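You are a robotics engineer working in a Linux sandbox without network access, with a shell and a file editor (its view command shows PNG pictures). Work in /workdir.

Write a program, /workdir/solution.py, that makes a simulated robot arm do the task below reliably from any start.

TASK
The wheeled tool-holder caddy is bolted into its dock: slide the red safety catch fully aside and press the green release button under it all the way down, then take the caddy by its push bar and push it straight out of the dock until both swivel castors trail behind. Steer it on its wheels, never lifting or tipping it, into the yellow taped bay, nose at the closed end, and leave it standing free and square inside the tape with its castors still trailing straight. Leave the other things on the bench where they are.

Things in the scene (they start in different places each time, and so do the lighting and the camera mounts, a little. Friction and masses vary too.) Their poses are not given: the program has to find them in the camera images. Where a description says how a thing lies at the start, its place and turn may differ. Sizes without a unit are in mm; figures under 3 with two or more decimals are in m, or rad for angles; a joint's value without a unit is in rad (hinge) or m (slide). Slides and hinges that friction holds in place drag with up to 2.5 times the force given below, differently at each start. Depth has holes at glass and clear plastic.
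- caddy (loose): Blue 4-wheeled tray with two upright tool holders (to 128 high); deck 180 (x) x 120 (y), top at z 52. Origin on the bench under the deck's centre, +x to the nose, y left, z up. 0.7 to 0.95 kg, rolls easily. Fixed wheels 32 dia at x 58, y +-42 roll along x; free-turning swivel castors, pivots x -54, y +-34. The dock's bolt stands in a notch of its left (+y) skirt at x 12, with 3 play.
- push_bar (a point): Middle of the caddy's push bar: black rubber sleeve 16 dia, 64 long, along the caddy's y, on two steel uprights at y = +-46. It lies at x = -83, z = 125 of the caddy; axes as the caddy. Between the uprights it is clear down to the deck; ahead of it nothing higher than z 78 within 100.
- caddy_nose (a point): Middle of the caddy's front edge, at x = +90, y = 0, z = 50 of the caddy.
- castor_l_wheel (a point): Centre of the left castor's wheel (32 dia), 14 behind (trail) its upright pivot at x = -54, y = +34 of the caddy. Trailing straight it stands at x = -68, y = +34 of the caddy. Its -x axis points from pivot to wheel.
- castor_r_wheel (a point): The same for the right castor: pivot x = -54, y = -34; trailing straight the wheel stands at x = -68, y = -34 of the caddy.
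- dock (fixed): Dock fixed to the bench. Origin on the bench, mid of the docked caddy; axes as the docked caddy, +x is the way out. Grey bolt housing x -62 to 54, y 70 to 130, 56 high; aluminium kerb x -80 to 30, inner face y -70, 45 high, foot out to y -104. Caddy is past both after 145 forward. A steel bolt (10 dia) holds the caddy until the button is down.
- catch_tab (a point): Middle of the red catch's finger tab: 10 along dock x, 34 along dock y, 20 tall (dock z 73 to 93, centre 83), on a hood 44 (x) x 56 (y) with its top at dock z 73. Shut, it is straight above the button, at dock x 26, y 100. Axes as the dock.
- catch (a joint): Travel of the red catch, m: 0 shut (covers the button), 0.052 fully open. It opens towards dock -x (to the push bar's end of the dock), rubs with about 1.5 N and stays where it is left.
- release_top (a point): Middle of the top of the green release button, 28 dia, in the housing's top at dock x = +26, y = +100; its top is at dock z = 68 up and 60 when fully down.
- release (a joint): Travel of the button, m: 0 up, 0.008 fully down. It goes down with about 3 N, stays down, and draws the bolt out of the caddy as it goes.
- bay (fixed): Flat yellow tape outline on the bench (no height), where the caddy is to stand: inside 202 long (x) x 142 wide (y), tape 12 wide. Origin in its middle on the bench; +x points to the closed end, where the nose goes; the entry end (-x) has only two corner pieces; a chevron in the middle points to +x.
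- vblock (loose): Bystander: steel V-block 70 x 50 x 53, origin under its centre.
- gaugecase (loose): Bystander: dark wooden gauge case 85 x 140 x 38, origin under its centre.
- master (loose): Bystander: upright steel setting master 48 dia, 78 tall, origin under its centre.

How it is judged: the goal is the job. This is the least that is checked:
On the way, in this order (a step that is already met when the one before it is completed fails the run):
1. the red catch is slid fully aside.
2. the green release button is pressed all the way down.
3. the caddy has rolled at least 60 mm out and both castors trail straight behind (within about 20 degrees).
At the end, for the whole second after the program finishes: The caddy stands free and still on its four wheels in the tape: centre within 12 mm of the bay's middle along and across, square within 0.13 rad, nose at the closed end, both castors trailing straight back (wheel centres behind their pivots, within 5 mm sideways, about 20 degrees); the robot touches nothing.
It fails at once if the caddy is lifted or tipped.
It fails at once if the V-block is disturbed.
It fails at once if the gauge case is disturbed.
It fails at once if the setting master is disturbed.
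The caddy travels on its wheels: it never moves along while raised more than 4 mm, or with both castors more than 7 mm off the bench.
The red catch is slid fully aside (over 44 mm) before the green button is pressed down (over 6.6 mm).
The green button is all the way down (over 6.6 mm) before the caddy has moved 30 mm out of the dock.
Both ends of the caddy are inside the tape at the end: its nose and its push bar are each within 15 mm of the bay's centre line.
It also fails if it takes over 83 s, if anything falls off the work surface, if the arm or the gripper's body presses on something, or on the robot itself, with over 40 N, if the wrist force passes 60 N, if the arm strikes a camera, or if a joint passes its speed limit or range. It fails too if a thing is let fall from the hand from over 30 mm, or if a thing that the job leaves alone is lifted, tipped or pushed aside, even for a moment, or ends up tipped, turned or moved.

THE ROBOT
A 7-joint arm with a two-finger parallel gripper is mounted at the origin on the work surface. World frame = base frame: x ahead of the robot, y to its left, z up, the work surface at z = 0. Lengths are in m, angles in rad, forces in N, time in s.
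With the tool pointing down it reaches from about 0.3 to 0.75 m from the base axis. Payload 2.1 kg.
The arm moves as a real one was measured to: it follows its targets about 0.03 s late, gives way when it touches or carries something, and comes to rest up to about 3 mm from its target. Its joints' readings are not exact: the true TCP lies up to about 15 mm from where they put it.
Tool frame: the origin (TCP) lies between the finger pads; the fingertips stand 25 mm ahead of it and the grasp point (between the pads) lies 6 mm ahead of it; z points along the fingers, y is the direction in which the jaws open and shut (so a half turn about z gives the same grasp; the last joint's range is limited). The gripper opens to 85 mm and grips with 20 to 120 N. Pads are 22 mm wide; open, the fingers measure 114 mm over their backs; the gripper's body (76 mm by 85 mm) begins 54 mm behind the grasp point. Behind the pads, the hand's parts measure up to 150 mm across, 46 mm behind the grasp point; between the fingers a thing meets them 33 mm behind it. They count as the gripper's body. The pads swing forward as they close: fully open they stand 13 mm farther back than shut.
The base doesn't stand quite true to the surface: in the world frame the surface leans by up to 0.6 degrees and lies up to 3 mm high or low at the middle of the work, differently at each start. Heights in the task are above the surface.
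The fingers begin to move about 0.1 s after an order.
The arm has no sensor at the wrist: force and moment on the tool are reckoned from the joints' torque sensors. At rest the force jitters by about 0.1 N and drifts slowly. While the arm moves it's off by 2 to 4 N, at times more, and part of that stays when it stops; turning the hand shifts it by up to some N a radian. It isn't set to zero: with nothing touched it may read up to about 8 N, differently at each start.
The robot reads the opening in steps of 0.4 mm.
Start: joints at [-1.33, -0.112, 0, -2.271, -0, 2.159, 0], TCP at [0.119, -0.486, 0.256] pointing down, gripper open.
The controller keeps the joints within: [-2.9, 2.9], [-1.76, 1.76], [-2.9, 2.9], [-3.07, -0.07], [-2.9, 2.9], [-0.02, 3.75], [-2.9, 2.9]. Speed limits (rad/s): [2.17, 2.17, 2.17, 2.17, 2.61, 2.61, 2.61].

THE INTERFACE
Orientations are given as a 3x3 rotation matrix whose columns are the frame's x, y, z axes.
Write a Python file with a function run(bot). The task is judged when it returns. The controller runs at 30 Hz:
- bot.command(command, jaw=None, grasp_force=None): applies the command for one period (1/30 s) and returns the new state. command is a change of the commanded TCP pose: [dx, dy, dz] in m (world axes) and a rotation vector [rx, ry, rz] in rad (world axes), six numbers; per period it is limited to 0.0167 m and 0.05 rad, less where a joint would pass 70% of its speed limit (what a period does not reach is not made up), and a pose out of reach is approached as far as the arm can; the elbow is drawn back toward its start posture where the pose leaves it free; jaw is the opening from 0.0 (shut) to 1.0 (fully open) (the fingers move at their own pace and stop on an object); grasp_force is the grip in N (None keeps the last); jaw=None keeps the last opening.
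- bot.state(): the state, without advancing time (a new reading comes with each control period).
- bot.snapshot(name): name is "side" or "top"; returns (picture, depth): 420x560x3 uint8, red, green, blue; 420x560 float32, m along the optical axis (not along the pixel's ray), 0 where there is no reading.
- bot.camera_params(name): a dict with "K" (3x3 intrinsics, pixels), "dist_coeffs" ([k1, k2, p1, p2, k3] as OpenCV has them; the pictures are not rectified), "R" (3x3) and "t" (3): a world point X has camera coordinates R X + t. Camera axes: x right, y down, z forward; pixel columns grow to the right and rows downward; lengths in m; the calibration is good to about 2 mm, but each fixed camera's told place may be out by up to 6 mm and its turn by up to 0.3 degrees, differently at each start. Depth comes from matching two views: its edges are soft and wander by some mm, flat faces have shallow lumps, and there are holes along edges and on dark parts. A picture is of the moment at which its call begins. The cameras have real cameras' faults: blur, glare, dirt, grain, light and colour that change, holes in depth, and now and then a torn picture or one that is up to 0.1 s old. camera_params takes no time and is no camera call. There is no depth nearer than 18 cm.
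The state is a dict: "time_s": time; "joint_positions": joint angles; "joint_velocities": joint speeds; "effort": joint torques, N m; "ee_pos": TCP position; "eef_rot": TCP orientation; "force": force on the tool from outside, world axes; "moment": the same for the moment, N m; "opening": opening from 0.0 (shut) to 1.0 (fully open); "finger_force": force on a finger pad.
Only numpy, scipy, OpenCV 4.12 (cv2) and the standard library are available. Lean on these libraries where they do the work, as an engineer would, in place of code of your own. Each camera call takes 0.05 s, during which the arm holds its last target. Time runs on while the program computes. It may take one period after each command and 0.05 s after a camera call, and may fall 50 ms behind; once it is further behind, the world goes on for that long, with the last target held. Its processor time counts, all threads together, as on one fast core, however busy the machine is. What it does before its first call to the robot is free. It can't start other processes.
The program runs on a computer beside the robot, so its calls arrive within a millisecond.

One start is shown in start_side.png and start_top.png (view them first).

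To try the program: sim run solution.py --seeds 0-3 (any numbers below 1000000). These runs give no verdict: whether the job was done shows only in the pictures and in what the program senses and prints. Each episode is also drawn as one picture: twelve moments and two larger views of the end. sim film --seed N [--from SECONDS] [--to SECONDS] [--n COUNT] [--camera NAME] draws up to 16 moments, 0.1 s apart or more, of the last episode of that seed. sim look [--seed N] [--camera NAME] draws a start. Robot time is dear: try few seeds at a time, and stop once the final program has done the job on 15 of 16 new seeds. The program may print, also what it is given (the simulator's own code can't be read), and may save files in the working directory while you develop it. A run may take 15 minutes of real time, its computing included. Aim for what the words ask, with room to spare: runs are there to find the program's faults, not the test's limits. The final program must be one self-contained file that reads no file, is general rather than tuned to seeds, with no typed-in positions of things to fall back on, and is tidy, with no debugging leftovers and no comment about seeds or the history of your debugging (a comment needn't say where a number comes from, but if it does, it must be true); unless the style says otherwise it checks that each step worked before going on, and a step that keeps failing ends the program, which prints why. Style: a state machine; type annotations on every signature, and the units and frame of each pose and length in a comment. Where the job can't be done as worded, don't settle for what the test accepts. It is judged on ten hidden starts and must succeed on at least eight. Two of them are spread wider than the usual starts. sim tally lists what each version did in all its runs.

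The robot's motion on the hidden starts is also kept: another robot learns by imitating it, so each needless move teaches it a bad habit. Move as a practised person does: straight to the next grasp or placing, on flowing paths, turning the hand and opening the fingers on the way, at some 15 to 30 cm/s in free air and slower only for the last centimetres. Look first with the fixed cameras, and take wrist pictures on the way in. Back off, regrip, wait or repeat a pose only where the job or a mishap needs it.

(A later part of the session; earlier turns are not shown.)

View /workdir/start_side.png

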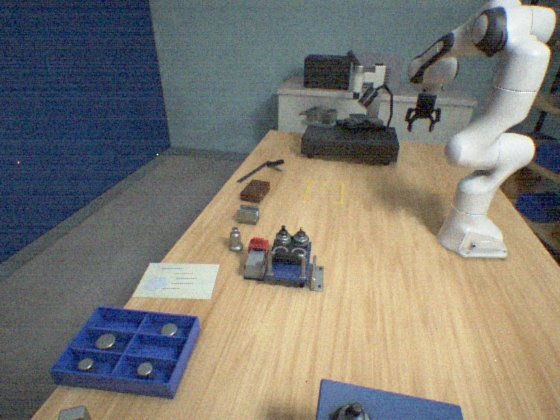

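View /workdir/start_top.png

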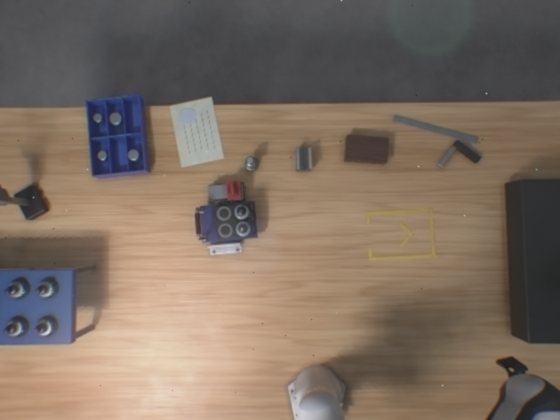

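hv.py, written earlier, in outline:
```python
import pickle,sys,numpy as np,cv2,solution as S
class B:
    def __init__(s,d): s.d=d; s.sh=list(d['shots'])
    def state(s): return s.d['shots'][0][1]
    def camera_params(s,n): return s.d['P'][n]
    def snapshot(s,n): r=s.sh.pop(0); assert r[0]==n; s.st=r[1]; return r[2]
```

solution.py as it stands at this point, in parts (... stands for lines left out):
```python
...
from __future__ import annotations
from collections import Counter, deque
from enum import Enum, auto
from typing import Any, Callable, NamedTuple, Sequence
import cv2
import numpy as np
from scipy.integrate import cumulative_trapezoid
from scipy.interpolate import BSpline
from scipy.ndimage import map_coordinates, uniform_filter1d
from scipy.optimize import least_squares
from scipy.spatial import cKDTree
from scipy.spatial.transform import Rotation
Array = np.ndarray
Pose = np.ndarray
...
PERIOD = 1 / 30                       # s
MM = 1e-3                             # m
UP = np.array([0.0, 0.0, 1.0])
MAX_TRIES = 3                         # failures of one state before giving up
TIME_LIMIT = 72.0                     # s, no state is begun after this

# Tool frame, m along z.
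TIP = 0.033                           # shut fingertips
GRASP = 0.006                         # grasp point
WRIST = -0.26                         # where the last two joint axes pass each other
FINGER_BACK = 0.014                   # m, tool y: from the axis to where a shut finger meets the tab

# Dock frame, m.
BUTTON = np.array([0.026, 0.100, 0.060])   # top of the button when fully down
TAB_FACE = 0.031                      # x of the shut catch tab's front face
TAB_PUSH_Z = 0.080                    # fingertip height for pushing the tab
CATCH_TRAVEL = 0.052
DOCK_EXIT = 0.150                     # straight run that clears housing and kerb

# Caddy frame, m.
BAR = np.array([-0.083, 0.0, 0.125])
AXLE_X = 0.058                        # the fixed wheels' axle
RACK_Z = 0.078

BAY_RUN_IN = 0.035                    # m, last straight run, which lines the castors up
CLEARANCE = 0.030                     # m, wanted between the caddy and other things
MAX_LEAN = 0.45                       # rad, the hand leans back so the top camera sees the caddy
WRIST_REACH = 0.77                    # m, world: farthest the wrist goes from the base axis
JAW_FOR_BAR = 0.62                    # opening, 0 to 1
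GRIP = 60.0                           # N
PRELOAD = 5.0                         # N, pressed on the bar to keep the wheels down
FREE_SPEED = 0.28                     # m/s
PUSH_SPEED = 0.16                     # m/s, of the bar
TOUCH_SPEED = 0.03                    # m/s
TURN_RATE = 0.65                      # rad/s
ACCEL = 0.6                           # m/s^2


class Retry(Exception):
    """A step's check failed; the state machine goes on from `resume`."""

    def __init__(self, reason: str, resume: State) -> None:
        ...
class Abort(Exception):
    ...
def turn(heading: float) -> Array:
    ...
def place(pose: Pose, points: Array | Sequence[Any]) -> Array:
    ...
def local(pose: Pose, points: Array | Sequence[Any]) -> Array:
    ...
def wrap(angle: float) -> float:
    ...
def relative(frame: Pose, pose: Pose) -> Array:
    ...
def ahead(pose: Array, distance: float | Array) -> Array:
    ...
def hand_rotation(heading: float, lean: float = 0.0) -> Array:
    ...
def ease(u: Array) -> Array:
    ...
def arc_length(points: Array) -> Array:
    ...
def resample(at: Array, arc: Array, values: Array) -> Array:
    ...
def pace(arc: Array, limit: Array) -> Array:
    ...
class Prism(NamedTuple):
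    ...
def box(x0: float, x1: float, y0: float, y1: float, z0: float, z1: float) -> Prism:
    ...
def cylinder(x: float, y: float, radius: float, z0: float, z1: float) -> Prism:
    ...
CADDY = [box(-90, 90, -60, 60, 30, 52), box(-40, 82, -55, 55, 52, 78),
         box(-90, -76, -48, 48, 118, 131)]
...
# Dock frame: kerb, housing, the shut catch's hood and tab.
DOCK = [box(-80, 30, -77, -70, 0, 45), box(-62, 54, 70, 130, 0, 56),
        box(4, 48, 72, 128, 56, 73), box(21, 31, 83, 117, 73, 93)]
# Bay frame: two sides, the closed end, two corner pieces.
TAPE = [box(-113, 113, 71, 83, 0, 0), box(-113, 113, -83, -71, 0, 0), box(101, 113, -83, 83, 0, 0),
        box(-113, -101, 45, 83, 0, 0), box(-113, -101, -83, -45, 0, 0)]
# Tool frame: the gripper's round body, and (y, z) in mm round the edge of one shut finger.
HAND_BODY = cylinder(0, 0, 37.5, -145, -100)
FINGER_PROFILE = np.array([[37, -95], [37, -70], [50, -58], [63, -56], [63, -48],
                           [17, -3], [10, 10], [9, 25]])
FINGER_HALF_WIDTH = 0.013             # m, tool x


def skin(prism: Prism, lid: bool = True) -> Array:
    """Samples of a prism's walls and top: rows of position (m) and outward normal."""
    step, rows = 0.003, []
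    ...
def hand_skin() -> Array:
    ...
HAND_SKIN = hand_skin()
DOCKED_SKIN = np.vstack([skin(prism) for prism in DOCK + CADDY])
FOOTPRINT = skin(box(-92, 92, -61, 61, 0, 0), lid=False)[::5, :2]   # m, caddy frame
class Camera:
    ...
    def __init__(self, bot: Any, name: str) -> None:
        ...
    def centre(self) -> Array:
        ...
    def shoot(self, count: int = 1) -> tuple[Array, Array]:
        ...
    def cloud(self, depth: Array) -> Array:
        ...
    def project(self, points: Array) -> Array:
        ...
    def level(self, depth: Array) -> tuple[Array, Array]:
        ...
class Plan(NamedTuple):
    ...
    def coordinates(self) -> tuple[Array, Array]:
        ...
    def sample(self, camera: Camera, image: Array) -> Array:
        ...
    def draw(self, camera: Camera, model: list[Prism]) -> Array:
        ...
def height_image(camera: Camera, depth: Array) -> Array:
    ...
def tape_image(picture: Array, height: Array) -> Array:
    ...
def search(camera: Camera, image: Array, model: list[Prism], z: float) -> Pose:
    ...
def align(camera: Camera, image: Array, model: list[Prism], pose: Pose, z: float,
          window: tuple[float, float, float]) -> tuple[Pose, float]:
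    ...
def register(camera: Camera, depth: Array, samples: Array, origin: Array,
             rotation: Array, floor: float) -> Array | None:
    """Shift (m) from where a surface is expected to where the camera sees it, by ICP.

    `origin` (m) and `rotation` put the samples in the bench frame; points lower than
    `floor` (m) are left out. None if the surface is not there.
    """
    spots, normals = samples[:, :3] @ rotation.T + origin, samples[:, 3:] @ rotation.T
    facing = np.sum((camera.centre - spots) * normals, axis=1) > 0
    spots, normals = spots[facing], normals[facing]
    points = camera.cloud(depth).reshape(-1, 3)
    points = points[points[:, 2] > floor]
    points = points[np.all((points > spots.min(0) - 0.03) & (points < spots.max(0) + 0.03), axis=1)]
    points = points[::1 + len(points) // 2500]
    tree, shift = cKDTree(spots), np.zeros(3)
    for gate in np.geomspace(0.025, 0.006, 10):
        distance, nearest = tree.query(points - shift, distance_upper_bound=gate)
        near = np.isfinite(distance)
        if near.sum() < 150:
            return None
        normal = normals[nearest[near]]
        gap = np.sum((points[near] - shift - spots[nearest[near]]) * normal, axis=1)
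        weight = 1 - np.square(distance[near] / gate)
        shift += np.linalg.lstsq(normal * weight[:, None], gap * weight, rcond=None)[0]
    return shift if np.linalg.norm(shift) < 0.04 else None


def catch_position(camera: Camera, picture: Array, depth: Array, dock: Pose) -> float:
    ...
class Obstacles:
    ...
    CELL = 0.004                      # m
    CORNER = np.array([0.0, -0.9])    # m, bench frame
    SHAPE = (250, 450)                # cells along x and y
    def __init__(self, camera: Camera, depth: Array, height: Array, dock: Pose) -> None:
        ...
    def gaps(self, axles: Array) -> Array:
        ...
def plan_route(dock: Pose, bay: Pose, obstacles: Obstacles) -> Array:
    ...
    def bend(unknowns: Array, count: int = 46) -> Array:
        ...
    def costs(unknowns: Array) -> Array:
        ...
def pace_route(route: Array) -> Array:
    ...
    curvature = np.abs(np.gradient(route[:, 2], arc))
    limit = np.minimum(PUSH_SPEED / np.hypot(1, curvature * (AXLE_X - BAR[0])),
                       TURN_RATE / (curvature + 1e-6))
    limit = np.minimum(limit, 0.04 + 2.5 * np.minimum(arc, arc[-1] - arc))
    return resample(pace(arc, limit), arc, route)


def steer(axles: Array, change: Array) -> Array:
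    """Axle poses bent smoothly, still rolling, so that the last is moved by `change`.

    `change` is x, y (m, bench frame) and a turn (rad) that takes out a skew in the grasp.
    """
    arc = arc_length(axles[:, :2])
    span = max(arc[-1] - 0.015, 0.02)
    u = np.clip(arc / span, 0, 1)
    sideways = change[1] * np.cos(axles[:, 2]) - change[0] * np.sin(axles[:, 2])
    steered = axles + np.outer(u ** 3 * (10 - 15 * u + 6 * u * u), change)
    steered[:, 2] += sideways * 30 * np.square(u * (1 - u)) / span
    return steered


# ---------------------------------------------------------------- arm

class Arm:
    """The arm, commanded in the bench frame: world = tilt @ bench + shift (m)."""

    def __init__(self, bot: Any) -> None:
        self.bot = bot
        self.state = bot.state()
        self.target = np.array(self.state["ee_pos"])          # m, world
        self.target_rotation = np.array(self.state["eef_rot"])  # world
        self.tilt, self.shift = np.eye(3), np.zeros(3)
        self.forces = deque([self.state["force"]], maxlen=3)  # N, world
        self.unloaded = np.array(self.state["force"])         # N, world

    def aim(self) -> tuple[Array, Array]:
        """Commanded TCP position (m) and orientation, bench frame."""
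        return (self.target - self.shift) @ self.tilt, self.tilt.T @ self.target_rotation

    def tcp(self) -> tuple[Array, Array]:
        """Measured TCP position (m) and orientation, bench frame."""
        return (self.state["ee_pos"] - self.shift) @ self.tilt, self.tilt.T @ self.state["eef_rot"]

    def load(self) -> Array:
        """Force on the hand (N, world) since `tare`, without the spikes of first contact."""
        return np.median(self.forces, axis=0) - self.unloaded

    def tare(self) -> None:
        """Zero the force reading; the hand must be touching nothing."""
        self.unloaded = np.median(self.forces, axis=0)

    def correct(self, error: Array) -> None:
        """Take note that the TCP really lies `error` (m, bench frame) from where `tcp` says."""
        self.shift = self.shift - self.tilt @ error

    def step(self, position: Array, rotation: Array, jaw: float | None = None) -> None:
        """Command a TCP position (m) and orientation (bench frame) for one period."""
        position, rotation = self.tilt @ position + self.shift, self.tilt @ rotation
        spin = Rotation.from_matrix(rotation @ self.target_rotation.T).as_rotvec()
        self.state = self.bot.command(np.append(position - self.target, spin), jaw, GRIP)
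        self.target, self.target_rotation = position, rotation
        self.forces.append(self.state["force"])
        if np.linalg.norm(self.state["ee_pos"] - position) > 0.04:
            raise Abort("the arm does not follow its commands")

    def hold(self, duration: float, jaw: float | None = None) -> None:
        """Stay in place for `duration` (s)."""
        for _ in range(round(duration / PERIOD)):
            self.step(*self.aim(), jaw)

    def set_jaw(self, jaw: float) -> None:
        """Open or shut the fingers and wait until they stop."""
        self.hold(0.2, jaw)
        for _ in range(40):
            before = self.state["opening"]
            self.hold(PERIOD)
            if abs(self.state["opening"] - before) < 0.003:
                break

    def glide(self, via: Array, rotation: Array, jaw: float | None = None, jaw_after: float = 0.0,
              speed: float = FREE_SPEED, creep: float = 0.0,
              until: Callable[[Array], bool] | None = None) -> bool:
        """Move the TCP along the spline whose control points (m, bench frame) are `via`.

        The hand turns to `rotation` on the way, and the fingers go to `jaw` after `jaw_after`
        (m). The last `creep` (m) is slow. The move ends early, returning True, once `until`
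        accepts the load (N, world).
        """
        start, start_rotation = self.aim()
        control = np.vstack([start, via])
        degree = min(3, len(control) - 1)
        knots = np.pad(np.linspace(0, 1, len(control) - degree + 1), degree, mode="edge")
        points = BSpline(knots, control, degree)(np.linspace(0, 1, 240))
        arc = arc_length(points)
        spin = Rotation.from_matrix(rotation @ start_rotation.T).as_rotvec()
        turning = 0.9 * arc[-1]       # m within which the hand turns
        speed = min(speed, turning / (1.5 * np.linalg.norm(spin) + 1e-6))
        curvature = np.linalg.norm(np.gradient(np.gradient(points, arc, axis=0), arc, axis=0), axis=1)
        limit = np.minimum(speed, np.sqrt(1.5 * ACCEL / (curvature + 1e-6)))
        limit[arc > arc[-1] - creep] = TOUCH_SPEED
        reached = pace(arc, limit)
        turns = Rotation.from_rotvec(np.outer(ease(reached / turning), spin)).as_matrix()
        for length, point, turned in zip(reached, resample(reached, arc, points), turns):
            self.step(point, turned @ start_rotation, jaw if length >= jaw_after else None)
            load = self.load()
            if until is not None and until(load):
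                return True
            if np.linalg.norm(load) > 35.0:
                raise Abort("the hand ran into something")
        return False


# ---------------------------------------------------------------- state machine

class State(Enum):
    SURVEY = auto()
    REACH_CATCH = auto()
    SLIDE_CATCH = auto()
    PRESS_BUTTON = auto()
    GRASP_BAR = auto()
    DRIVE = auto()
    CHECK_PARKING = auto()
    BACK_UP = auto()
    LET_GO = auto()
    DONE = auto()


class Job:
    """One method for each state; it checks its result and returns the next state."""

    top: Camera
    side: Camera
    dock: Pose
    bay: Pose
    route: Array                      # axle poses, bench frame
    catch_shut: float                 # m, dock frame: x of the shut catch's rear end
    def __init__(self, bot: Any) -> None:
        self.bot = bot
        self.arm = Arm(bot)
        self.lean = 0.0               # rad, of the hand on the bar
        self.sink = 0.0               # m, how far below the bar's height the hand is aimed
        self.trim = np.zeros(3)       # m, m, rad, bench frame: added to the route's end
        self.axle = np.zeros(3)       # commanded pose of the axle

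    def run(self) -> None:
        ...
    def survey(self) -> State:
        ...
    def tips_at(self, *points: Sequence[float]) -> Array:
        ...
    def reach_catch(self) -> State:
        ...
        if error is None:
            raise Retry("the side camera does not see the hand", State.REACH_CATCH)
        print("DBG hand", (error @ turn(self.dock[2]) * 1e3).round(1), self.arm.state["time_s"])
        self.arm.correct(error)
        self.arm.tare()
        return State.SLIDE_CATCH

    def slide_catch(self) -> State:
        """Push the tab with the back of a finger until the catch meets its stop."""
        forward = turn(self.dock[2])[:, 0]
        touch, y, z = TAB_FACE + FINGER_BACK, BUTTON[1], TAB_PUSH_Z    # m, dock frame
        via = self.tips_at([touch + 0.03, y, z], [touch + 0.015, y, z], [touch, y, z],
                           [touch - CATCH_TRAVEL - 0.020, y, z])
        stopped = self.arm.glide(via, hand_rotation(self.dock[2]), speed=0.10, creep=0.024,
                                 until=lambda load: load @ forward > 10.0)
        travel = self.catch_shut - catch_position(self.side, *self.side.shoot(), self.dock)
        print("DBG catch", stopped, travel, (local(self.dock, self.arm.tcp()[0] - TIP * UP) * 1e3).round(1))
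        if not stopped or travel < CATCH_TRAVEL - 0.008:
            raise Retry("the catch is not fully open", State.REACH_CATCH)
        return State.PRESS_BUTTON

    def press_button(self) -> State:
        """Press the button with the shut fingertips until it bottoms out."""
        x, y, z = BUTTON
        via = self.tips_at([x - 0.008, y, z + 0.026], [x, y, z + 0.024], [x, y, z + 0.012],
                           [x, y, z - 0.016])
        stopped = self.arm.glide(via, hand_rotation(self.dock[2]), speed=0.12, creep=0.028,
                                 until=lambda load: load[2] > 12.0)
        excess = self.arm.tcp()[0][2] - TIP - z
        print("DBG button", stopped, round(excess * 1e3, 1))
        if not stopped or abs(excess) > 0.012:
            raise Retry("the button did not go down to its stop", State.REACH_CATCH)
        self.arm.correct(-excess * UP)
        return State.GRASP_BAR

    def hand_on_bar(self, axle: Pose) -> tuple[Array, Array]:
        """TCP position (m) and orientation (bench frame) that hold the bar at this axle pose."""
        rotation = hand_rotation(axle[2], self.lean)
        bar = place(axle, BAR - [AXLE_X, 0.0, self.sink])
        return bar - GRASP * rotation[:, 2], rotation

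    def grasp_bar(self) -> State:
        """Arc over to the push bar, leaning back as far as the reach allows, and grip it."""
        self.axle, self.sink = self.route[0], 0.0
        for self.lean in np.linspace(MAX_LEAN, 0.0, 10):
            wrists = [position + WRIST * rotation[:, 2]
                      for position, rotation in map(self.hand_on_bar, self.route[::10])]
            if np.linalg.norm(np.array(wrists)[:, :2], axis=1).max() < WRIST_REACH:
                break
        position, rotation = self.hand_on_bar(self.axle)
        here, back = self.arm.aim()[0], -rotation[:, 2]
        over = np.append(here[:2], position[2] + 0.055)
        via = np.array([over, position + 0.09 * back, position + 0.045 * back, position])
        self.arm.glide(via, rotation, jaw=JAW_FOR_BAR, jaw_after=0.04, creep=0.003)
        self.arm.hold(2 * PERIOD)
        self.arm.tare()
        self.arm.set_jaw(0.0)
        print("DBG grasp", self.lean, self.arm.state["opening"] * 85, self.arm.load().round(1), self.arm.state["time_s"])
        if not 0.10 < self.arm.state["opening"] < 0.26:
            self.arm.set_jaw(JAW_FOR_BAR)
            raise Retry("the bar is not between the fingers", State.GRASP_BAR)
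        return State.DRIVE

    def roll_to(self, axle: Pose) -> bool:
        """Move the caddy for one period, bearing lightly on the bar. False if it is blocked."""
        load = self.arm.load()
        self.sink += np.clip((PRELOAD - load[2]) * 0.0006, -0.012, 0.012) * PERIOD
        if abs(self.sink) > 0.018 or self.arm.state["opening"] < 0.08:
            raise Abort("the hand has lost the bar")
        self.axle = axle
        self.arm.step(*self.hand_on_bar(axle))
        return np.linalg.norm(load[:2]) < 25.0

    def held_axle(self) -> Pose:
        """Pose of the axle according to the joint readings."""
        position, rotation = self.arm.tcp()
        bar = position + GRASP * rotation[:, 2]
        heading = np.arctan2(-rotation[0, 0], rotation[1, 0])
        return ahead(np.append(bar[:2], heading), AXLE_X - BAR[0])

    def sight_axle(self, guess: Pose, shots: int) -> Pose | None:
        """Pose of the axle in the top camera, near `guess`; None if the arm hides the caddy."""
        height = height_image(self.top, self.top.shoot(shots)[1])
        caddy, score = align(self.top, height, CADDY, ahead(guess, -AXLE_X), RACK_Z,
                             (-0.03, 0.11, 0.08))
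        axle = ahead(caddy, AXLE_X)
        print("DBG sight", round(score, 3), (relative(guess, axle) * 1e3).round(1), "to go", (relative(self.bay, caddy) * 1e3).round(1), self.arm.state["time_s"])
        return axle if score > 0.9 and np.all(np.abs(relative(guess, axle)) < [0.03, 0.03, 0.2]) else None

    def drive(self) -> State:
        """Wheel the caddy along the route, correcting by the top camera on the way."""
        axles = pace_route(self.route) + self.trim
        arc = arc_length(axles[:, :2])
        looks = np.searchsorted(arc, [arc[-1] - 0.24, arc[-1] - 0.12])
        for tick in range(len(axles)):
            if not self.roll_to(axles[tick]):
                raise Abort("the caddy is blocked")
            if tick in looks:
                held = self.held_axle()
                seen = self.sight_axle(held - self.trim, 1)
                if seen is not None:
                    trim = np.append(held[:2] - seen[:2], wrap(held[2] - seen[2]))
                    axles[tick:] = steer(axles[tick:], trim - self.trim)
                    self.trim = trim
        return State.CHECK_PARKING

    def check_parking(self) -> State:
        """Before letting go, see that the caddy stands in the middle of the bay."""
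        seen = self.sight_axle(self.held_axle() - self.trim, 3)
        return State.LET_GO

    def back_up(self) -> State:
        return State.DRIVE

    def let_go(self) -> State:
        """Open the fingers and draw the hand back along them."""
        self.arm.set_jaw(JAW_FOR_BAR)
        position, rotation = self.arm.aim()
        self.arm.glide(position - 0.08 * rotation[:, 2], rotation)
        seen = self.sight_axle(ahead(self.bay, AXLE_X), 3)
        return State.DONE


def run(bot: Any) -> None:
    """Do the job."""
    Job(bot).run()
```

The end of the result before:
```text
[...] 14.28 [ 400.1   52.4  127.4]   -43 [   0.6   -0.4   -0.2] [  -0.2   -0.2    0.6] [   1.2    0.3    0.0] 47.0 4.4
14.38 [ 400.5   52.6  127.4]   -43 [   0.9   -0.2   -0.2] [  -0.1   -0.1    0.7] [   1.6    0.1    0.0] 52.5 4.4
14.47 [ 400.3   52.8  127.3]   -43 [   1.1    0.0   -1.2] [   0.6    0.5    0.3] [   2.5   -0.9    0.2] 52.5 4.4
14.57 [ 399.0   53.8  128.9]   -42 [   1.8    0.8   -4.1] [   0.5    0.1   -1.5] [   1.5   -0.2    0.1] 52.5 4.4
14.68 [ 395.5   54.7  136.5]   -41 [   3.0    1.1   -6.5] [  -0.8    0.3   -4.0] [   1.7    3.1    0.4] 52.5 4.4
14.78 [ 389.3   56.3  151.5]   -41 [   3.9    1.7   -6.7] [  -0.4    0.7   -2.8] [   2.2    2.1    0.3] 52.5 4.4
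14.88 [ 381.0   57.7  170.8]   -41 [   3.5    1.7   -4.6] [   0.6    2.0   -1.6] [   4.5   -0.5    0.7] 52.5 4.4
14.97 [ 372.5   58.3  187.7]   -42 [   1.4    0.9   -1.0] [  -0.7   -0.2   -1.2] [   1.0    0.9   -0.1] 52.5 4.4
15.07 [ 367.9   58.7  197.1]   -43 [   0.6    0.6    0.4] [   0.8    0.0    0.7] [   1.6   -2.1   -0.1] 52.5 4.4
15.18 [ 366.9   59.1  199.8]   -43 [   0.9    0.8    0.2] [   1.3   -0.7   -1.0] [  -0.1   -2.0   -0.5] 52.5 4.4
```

```bash
cd /workdir; python3 - <<'E'
import re
s=open('solution.py').read()
s=s.replace("TIP = 0.033  ","TIP = 0.025  ").replace("FINGER_BACK = 0.014","FINGER_BACK = 0.010")
s=s.replace("cylinder(0, 0, 37.5, -145, -100)","cylinder(0, 0, 37.5, -155, -110)")
s=s.replace("""[[37, -95], [37, -70], [50, -58], [63, -56], [63, -48],
                           [17, -3], [10, 10], [9, 25]]""","""[[37, -105], [37, -80], [50, -68], [63, -66], [63, -58],
                           [17, -13], [10, 0], [9, 20]]""").replace("> -0.094","> -0.104")
open('solution.py','w').write(s)
E
cat > t.py <<'E'
from hv import *
import io,contextlib
rng=np.random.default_rng(0)
for n in (2,3,4,5):
    with contextlib.redirect_stdout(io.StringIO()): d,b,j=load(n)
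    v=np.array([l[0]['joint_velocities'] for l in d['log']])/[2.17,2.17,2.17,2.17,2.61,2.61,2.61]; t=np.array([l[0]['time_s'] for l in d['log']]); q=np.array([l[0]['joint_positions'] for l in d['log']])
    print(n,abs(v).max(0).round(2),t[abs(v).argmax(0)].round(1),q.min(0).round(1),q.max(0).round(1))
    I,D=j.side.shoot(3); j.arm.state=b.st; p,R=j.arm.tcp()
    e0=S.register(j.side,D,S.HAND_SKIN,p,R,.1); print(e0)
    for rad in (.015,.025):
        out=[]
        for k in range(40):
            o=rng.normal(size=3); o*=rad/np.linalg.norm(o); e=S.register(j.side,D,S.HAND_SKIN,p+e0+o,R,.1)
            out.append(np.nan if e is None else np.linalg.norm(e+o)*1e3)
        print(rad,np.sort(out)[[20,30,36,38,39]].round(1))
    Ds=np.where(d['shots'][3][2][1]>0,d['shots'][3][2][1],np.nan); out=[]
    for k in range(20):
        o=rng.normal(size=3)*[1,1,.1]; o*=.02/np.linalg.norm(o); e=S.register(j.side,Ds,S.DOCKED_SKIN,S.place(j.dock,[0,0,0])+o,S.turn(j.dock[2]),.015); out.append(np.linalg.norm(e+o)*1e3)
    print('dock',np.sort(out)[[10,15,18,19]].round(1))
E
python3 t.py
```

```text
2 [0.29 0.26 0.12 0.32 0.27 0.33 0.42] [ 7.8  3.1 11.8 11.   7.8  7.8  7.8] [-1.3 -0.4 -0.3 -2.8 -1.1  2.  -0.1] [ 0.6  0.3  0.4 -2.   0.1  2.7  0.9]
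[-0.0014 -0.0011 -0.0035]
0.015 [0. 0. 0. 0. 0.]
0.025 [0. 0. 0. 0. 0.]
dock [ 0.7  0.8  3.3 15.6]
3 [0.3  0.36 0.11 0.57 0.28 0.49 0.29] [ 8.3  8.5  2.2  8.5 14.2  8.3  3.5] [-1.3 -0.6 -0.3 -2.8 -1.   1.6  0. ] [ 0.9  0.7  0.6 -1.4  0.3  2.6  1.1]
[ 0.0034  0.0028 -0.0087]
0.015 [0. 0. 0. 0. 0.]
0.025 [0.  0.  0.1 0.2 0.2]
dock [0.5 0.7 3.6 6. ]
4 [0.33 0.28 0.12 0.29 0.26 0.27 0.36] [8.1 3.3 1.  3.4 8.1 8.1 8.1] [-1.3 -0.4 -0.4 -2.6 -0.6  1.9 -0.1] [ 0.7  0.5  0.4 -1.8  0.1  2.5  0.8]
[-0.008   0.0109 -0.0108]
0.015 [0. 0. 0. 0. 0.]
0.025 [0.  0.  0.1 0.2 0.2]
dock [ 0.9  1.3 24.  26.3]
5 [0.33 0.29 0.12 0.39 0.19 0.38 0.27] [8.3 3.4 1.  8.5 8.3 8.4 8.3] [-1.3 -0.4 -0.3 -2.6 -0.6  1.6  0. ] [ 0.7  0.7  0.4 -1.2  0.1  2.4  0.9]
[ 0.003   0.005  -0.0071]
0.015 [0. 0. 0. 0. 0.]
0.025 [0.  0.  0.  0.1 0.1]
dock [ 0.5 11.  14.9 16.8]
```

```bash
cd /workdir; python3 - <<'E'
s=open('solution.py').read()
def rep(a,b):
    global s
    assert s.count(a)==1,a
    s=s.replace(a,b)
def between(a,b,new):
    global s
    i=s.index(a); k=s.index(b,i); s=s[:i]+new+s[k:]
rep("""    for gate in np.geomspace(0.025, 0.006, 10):""","""    for gate in np.geomspace(0.03, 0.006, 16):""")
between("        normal = normals[nearest[near]]","    return shift if","""        normal, miss = normals[nearest[near]], points[near] - shift - spots[nearest[near]]
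        weight = np.square(1 - np.square(distance[near] / gate))
        metric = normal[:, :, None] * normal[:, None, :] + 0.05 * np.eye(3)
        shift += np.linalg.solve(np.einsum("n,nij->ij", weight, metric),
                                 np.einsum("n,nij,nj->i", weight, metric, miss))
""")
rep("""WRIST = -0.26                         # where the last two joint axes pass each other
""","""WRIST = -0.26                         # where the last two joint axes pass each other
""")
rep("WRIST_REACH = 0.77                    # m, world: farthest the wrist goes from the base axis\n","""SHOULDER = np.array([0.088, 0.333])   # m, world: radius and height from which reach is reckoned
WRIST_REACH = 0.685                   # m, from there; beyond it the elbow is nearly straight
JOINT_SPEEDS = np.array([2.17] * 4 + [2.61] * 3)   # rad/s, the limits
""")
rep("JAW_FOR_BAR = 0.62 ","JAW_FOR_BAR = 0.55 ")
rep("GRIP = 60.0 ","GRIP = 100.0")
rep("TURN_RATE = 0.65","TURN_RATE = 0.55")
rep("CLEARANCE = 0.030  ","BACK_UP_RUN = 0.18                    # m, for a second go at the bay\nCLEARANCE = 0.030  ")
between("def steer(","# ---------------------------------------------------------------- arm",'''def steer(axles: Array, change: Array) -> Array:
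    """Axle poses bent smoothly, still rolling, so that `change` (bench frame) is added to the last."""
    arc = arc_length(axles[:, :2])
    span = max(arc[-1] - 0.015, 0.02)
    u = np.clip(arc / span, 0, 1)
    sideways = change[1] * np.cos(axles[:, 2]) - change[0] * np.sin(axles[:, 2])
    steered = axles + np.outer(u ** 3 * (10 - 15 * u + 6 * u * u), change)
    steered[:, 2] += sideways * 30 * np.square(u * (1 - u)) / span
    return steered


def bar_of(axle: Array) -> Array:
    """Pose(s) of the push bar for pose(s) of the axle."""
    return ahead(axle, BAR[0] - AXLE_X)


''')
between("        reached = pace(arc, limit)","            load = self.load()",'''        reached, beat, tempo = pace(arc, limit), 0.0, 1.0
        while beat < len(reached) - 1:
            strain = np.max(np.abs(self.state["joint_velocities"]) / JOINT_SPEEDS)
            tempo = np.clip(tempo + 0.5 - strain, 0.3, 1.0)    # ease off before a joint saturates
            beat += tempo
            length = np.interp([beat], np.arange(len(reached)), reached)
            turned = Rotation.from_rotvec(ease(length / turning) * spin).as_matrix()
            self.step(resample(length, arc, points)[0], turned @ start_rotation,
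                      jaw if length[0] >= jaw_after else None)
''')
rep("turning / (1.5 * np.linalg.norm(spin) + 1e-6))","turning / (1.8 * np.linalg.norm(spin) + 1e-6))")
rep("""        self.hold(0.2, jaw)
        for _ in range(40):""","""        self.hold(0.2, jaw)
        for _ in range(40):""")
rep("""    route: Array                      # axle poses, bench frame
""","""    route: Array                      # axle poses still to drive, bench frame
    obstacles: Obstacles
""") if False else None
rep("""        self.trim = np.zeros(3)       # m, m, rad, bench frame: added to the route's end
        self.axle = np.zeros(3)       # commanded pose of the axle
""","""        self.trim = np.zeros(3)       # m, m, 0, bench frame: the bar as felt less the bar as seen
        self.axle = np.zeros(3)       # commanded pose of the axle
        self.docked = True
""")
between("    def slide_catch(","def run(bot",'''    def slide_catch(self) -> State:
        """Push the tab with the back of a finger until the catch meets its stop."""
        forward = turn(self.dock[2])[:, 0]
        touch, y, z = TAB_FACE + FINGER_BACK, BUTTON[1], TAB_PUSH_Z    # m, dock frame
        via = self.tips_at([touch + 0.03, y, z], [touch + 0.015, y, z], [touch, y, z],
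                           [touch - CATCH_TRAVEL - 0.020, y, z])
        stopped = self.arm.glide(via, hand_rotation(self.dock[2]), speed=0.10, creep=0.024,
                                 until=lambda load: load @ forward > 10.0)
        felt = touch - local(self.dock, self.arm.tcp()[0])[0]
        seen = self.catch_shut - catch_position(self.side, *self.side.shoot(), self.dock)
        print("DBG catch", stopped, seen, felt)
        if not stopped or (felt if np.isnan(seen) else seen) < CATCH_TRAVEL - 0.006:
            raise Retry("the catch is not fully open", State.REACH_CATCH)
        return State.PRESS_BUTTON

    def press_button(self) -> State:
        """Press the button with the shut fingertips until it bottoms out."""
        x, y, z = BUTTON                                               # m, dock frame
        via = self.tips_at([x - 0.008, y, z + 0.026], [x, y, z + 0.024], [x, y, z + 0.012],
                           [x, y, z - 0.016])
        stopped = self.arm.glide(via, hand_rotation(self.dock[2]), speed=0.12, creep=0.029,
                                 until=lambda load: load[2] > 12.0)
        excess = self.arm.tcp()[0][2] - TIP - z
        print("DBG button", stopped, round(excess * 1e3, 1))
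        if not stopped or abs(excess) > 0.0055:
            raise Retry("the button did not go down to its stop", State.REACH_CATCH)
        self.arm.correct(-excess * UP)
        self.axle = self.route[0]
        return State.GRASP_BAR

    def hand_on_bar(self, axle: Pose, lean: float) -> tuple[Array, Array]:
        """TCP position (m) and orientation (bench frame) that hold the bar at this axle pose."""
        rotation = hand_rotation(axle[2], lean)
        bar = np.append(bar_of(axle)[:2], BAR[2] - self.sink)
        return bar - GRASP * rotation[:, 2], rotation

    def choose_lean(self) -> float:
        """The greatest lean (rad) that is within reach all along the route."""
        for lean in np.linspace(MAX_LEAN, 0.0, 10):
            wrists = np.array([position + (WRIST - 0.04) * rotation[:, 2] for position, rotation
                               in (self.hand_on_bar(axle, lean) for axle in self.route[::15])])
            radius = np.hypot(wrists[:, 0], wrists[:, 1])
            if np.hypot(radius - SHOULDER[0], wrists[:, 2] - SHOULDER[1]).max() < WRIST_REACH:
                return lean
        return 0.0

    def grasp_bar(self) -> State:
        """Arc over to the push bar, opening the fingers on the way, and grip it."""
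        self.sink = 0.0
        self.lean = self.choose_lean()
        position, rotation = self.hand_on_bar(self.axle, self.lean)
        here, back = self.arm.aim()[0], -rotation[:, 2]
        via = [position + 0.085 * back, position + 0.045 * back, position]
        if self.docked:
            via.insert(0, np.append(here[:2], position[2] + 0.055))
        self.arm.glide(np.array(via), rotation, jaw=JAW_FOR_BAR, jaw_after=0.04, creep=0.003)
        self.arm.hold(4 * PERIOD, jaw=0.0)
        self.arm.tare()
        self.arm.await_jaw()
        print("DBG grasp", self.lean, self.arm.state["opening"] * 85, self.arm.load().round(1), self.arm.state["time_s"])
        if not 0.10 < self.arm.state["opening"] < 0.26:
            self.withdraw()
            raise Retry("the bar is not between the fingers", State.GRASP_BAR)
        return State.DRIVE if self.docked else State.CHECK_PARKING

    def withdraw(self) -> None:
        """Open the fingers and draw the hand back along them, leaning it out of the camera's way."""
        self.arm.hold(0.3, jaw=JAW_FOR_BAR)
        position, rotation = self.arm.aim()
        lean = self.lean if self.docked else MAX_LEAN
        after = hand_rotation(self.axle[2], lean)
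        self.arm.glide(np.array([position - 0.04 * rotation[:, 2], position - 0.08 * after[:, 2]]),
                       after)

    def roll_to(self, axle: Pose) -> bool:
        """Move the caddy for one period, bearing lightly on the bar. False if it is blocked."""
        load = self.arm.load()
        self.sink += np.clip((PRELOAD - load[2]) * 0.001, -0.012, 0.012) * PERIOD
        if abs(self.sink) > 0.02 or self.arm.state["opening"] < 0.08:
            raise Abort("the hand has lost the bar")
        self.axle = axle
        self.arm.step(*self.hand_on_bar(axle, self.lean))
        return np.linalg.norm(load[:2]) < 18.0

    def roll_along(self, route: Array) -> None:
        """Move the caddy along axle poses (bench frame), from rest to rest."""
        if not all(self.roll_to(axle) for axle in pace_route(route)):
            raise Abort("the caddy is blocked")

    def felt_axle(self) -> Pose:
        """Pose of the axle according to the joint readings."""
        position, rotation = self.arm.tcp()
        bar = position + GRASP * rotation[:, 2]
        heading = np.arctan2(-rotation[0, 0], rotation[1, 0])
        return ahead(np.append(bar[:2], heading), AXLE_X - BAR[0])

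    def sight_axle(self, guess: Pose, shots: int) -> Pose | None:
        """Pose of the axle in the top camera, near `guess`; None if the arm hides the caddy."""
        height = height_image(self.top, self.top.shoot(shots)[1])
        caddy, score = align(self.top, height, CADDY, ahead(guess, -AXLE_X), RACK_Z,
                             (-0.03, 0.11, 0.08))
        axle = ahead(caddy, AXLE_X)
        print("DBG sight", round(score, 3), "bar", (relative(bar_of(guess), bar_of(axle)) * 1e3).round(1), "to go", (relative(self.bay, caddy) * 1e3).round(1), round(self.arm.state["time_s"], 1), self.sink)
        near = np.all(np.abs(relative(guess, axle)) < [0.035, 0.035, 0.2])
        return axle if score > 0.93 and near else None

    def sideways_drift(self, trail: Sequence[Pose]) -> Array:
        """Change to `trim` that a picture taken on the move calls for.

        The picture may be a few periods old, so it is compared with the nearest of the felt
        axle poses in `trail`, and only across the direction of travel.
        """
        felt = bar_of(np.array(trail) - self.trim)
        seen = self.sight_axle(trail[-1] - self.trim, 1)
        if seen is None:
            return np.zeros(3)
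        misses = np.array([relative(bar, bar_of(seen)) for bar in felt])
        match = np.argmin(np.abs(misses[:, 0]))
        print("DBG drift", match, misses[match] * 1e3)
        return -misses[match, 1] * turn(felt[match, 2])[:, 1]

    def drive(self) -> State:
        """Wheel the caddy along the route, steering by the top camera on the way."""
        offset = self.axle - self.route[0]
        axles = steer(pace_route(self.route) + offset, self.trim - offset)
        arc = arc_length(axles[:, :2])
        looks = np.searchsorted(arc, [arc[-1] - 0.26, arc[-1] - 0.14])
        trail: deque[Pose] = deque(maxlen=4)
        for tick in range(len(axles)):
            if not self.roll_to(axles[tick]):
                if not self.docked or arc[tick] > 0.04:
                    raise Abort("the caddy is blocked")
                for axle in axles[tick::-1]:
                    self.roll_to(axle)
                self.withdraw()
                raise Retry("the bolt still holds the caddy", State.REACH_CATCH)
            trail.append(self.felt_axle())
            if tick in looks:
                change = self.sideways_drift(trail)
                axles[tick:] = steer(axles[tick:], change)
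                self.trim = self.trim + change
        self.docked = False
        return State.CHECK_PARKING

    def parking_error(self, axle: Pose) -> tuple[float, float, float]:
        """Caddy against bay: error along (m), the worse end's across (m), and the turn (rad)."""
        along, across, skew = relative(self.bay, ahead(axle, -AXLE_X))
        return along, abs(across) + 0.09 * abs(skew), abs(skew)

    def check_parking(self) -> State:
        """Before letting go, see that the caddy stands square in the middle of the bay."""
        felt = self.felt_axle()
        seen = self.sight_axle(felt - self.trim, 3)
        if seen is None:
            return State.LET_GO       # hidden by the hand: it is checked once the hand is away
        self.trim = np.append((bar_of(felt) - bar_of(seen))[:2], 0.0)
        along, across, skew = self.parking_error(seen)
        if across > 0.010 or skew > 0.09 or along > 0.012:
            raise Retry("the caddy is not square in the bay", State.BACK_UP)
        if abs(along) > 0.006:
            self.roll_along(ahead(self.axle, np.linspace(0, -along, 10)))
        return State.LET_GO

    def back_up(self) -> State:
        """Pull the caddy back along the end of its route, for a fresh run into the bay."""
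        arc = arc_length(self.route[:, :2])
        self.route = self.route[arc >= arc[-1] - BACK_UP_RUN]
        self.roll_along(self.route[::-1] + self.axle - self.route[-1])
        return State.DRIVE

    def let_go(self) -> State:
        """Leave the caddy standing, and see that it has stayed in place."""
        self.withdraw()
        for _ in range(MAX_TRIES):
            seen = self.sight_axle(ahead(self.bay, AXLE_X), 3)
            if seen is not None:
                break
        else:
            raise Abort("the caddy cannot be seen in the bay")
        along, across, skew = self.parking_error(seen)
        if abs(along) > 0.009 or across > 0.012 or skew > 0.11:
            self.axle = np.append(seen[:2] + self.trim[:2], self.axle[2] + wrap(seen[2] - self.axle[2]))
            raise Retry("the caddy stands off its place", State.GRASP_BAR)
        along, across, skew = relative(self.bay, ahead(seen, -AXLE_X))
        print(f"Parked: {along / MM:+.1f} mm along, {across / MM:+.1f} mm across, {skew:+.3f} rad")
        return State.DONE


''')
between("    def set_jaw(","        for _ in range(40):",'''    def await_jaw(self) -> None:
        """Wait until the fingers, which must be on their way, have stopped."""
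''')
rep("""            if abs(self.state["opening"] - before) < 0.003:""","""            if abs(self.state["opening"] - before) < 0.006:""")
rep("self.arm.hold(4 * PERIOD, jaw=0.0)","self.arm.hold(0.2, jaw=0.0)")
open('solution.py','w').write(s)
E
python3 t.py;  cat solution.py tail.txt > dev.py
```

```text
2 [0.29 0.26 0.12 0.32 0.27 0.33 0.42] [ 7.8  3.1 11.8 11.   7.8  7.8  7.8] [-1.3 -0.4 -0.3 -2.8 -1.1  2.  -0.1] [ 0.6  0.3  0.4 -2.   0.1  2.7  0.9]
[-0.0014 -0.0011 -0.0035]
0.015 [0. 0. 0. 0. 0.]
0.025 [0. 0. 0. 0. 0.]
dock [0.6 0.7 0.7 0.7]
3 [0.3  0.36 0.11 0.57 0.28 0.49 0.29] [ 8.3  8.5  2.2  8.5 14.2  8.3  3.5] [-1.3 -0.6 -0.3 -2.8 -1.   1.6  0. ] [ 0.9  0.7  0.6 -1.4  0.3  2.6  1.1]
[ 0.0034  0.0028 -0.0086]
0.015 [0. 0. 0. 0. 0.]
0.025 [0.  0.  0.1 0.1 0.1]
dock [0.4 0.5 0.5 0.5]
4 [0.33 0.28 0.12 0.29 0.26 0.27 0.36] [8.1 3.3 1.  3.4 8.1 8.1 8.1] [-1.3 -0.4 -0.4 -2.6 -0.6  1.9 -0.1] [ 0.7  0.5  0.4 -1.8  0.1  2.5  0.8]
[-0.0081  0.0109 -0.0108]
0.015 [0. 0. 0. 0. 0.]
0.025 [0.  0.  0.1 0.2 0.2]
dock [ 0.8  1.   1.  19.9]
5 [0.33 0.29 0.12 0.39 0.19 0.38 0.27] [8.3 3.4 1.  8.5 8.3 8.4 8.3] [-1.3 -0.4 -0.3 -2.6 -0.6  1.6  0. ] [ 0.7  0.7  0.4 -1.2  0.1  2.4  0.9]
[ 0.0031  0.005  -0.0071]
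0.015 [0. 0. 0. 0. 0.]
0.025 [0. 0. 0. 0. 0.]
dock [0.5 0.6 0.8 0.8]
```

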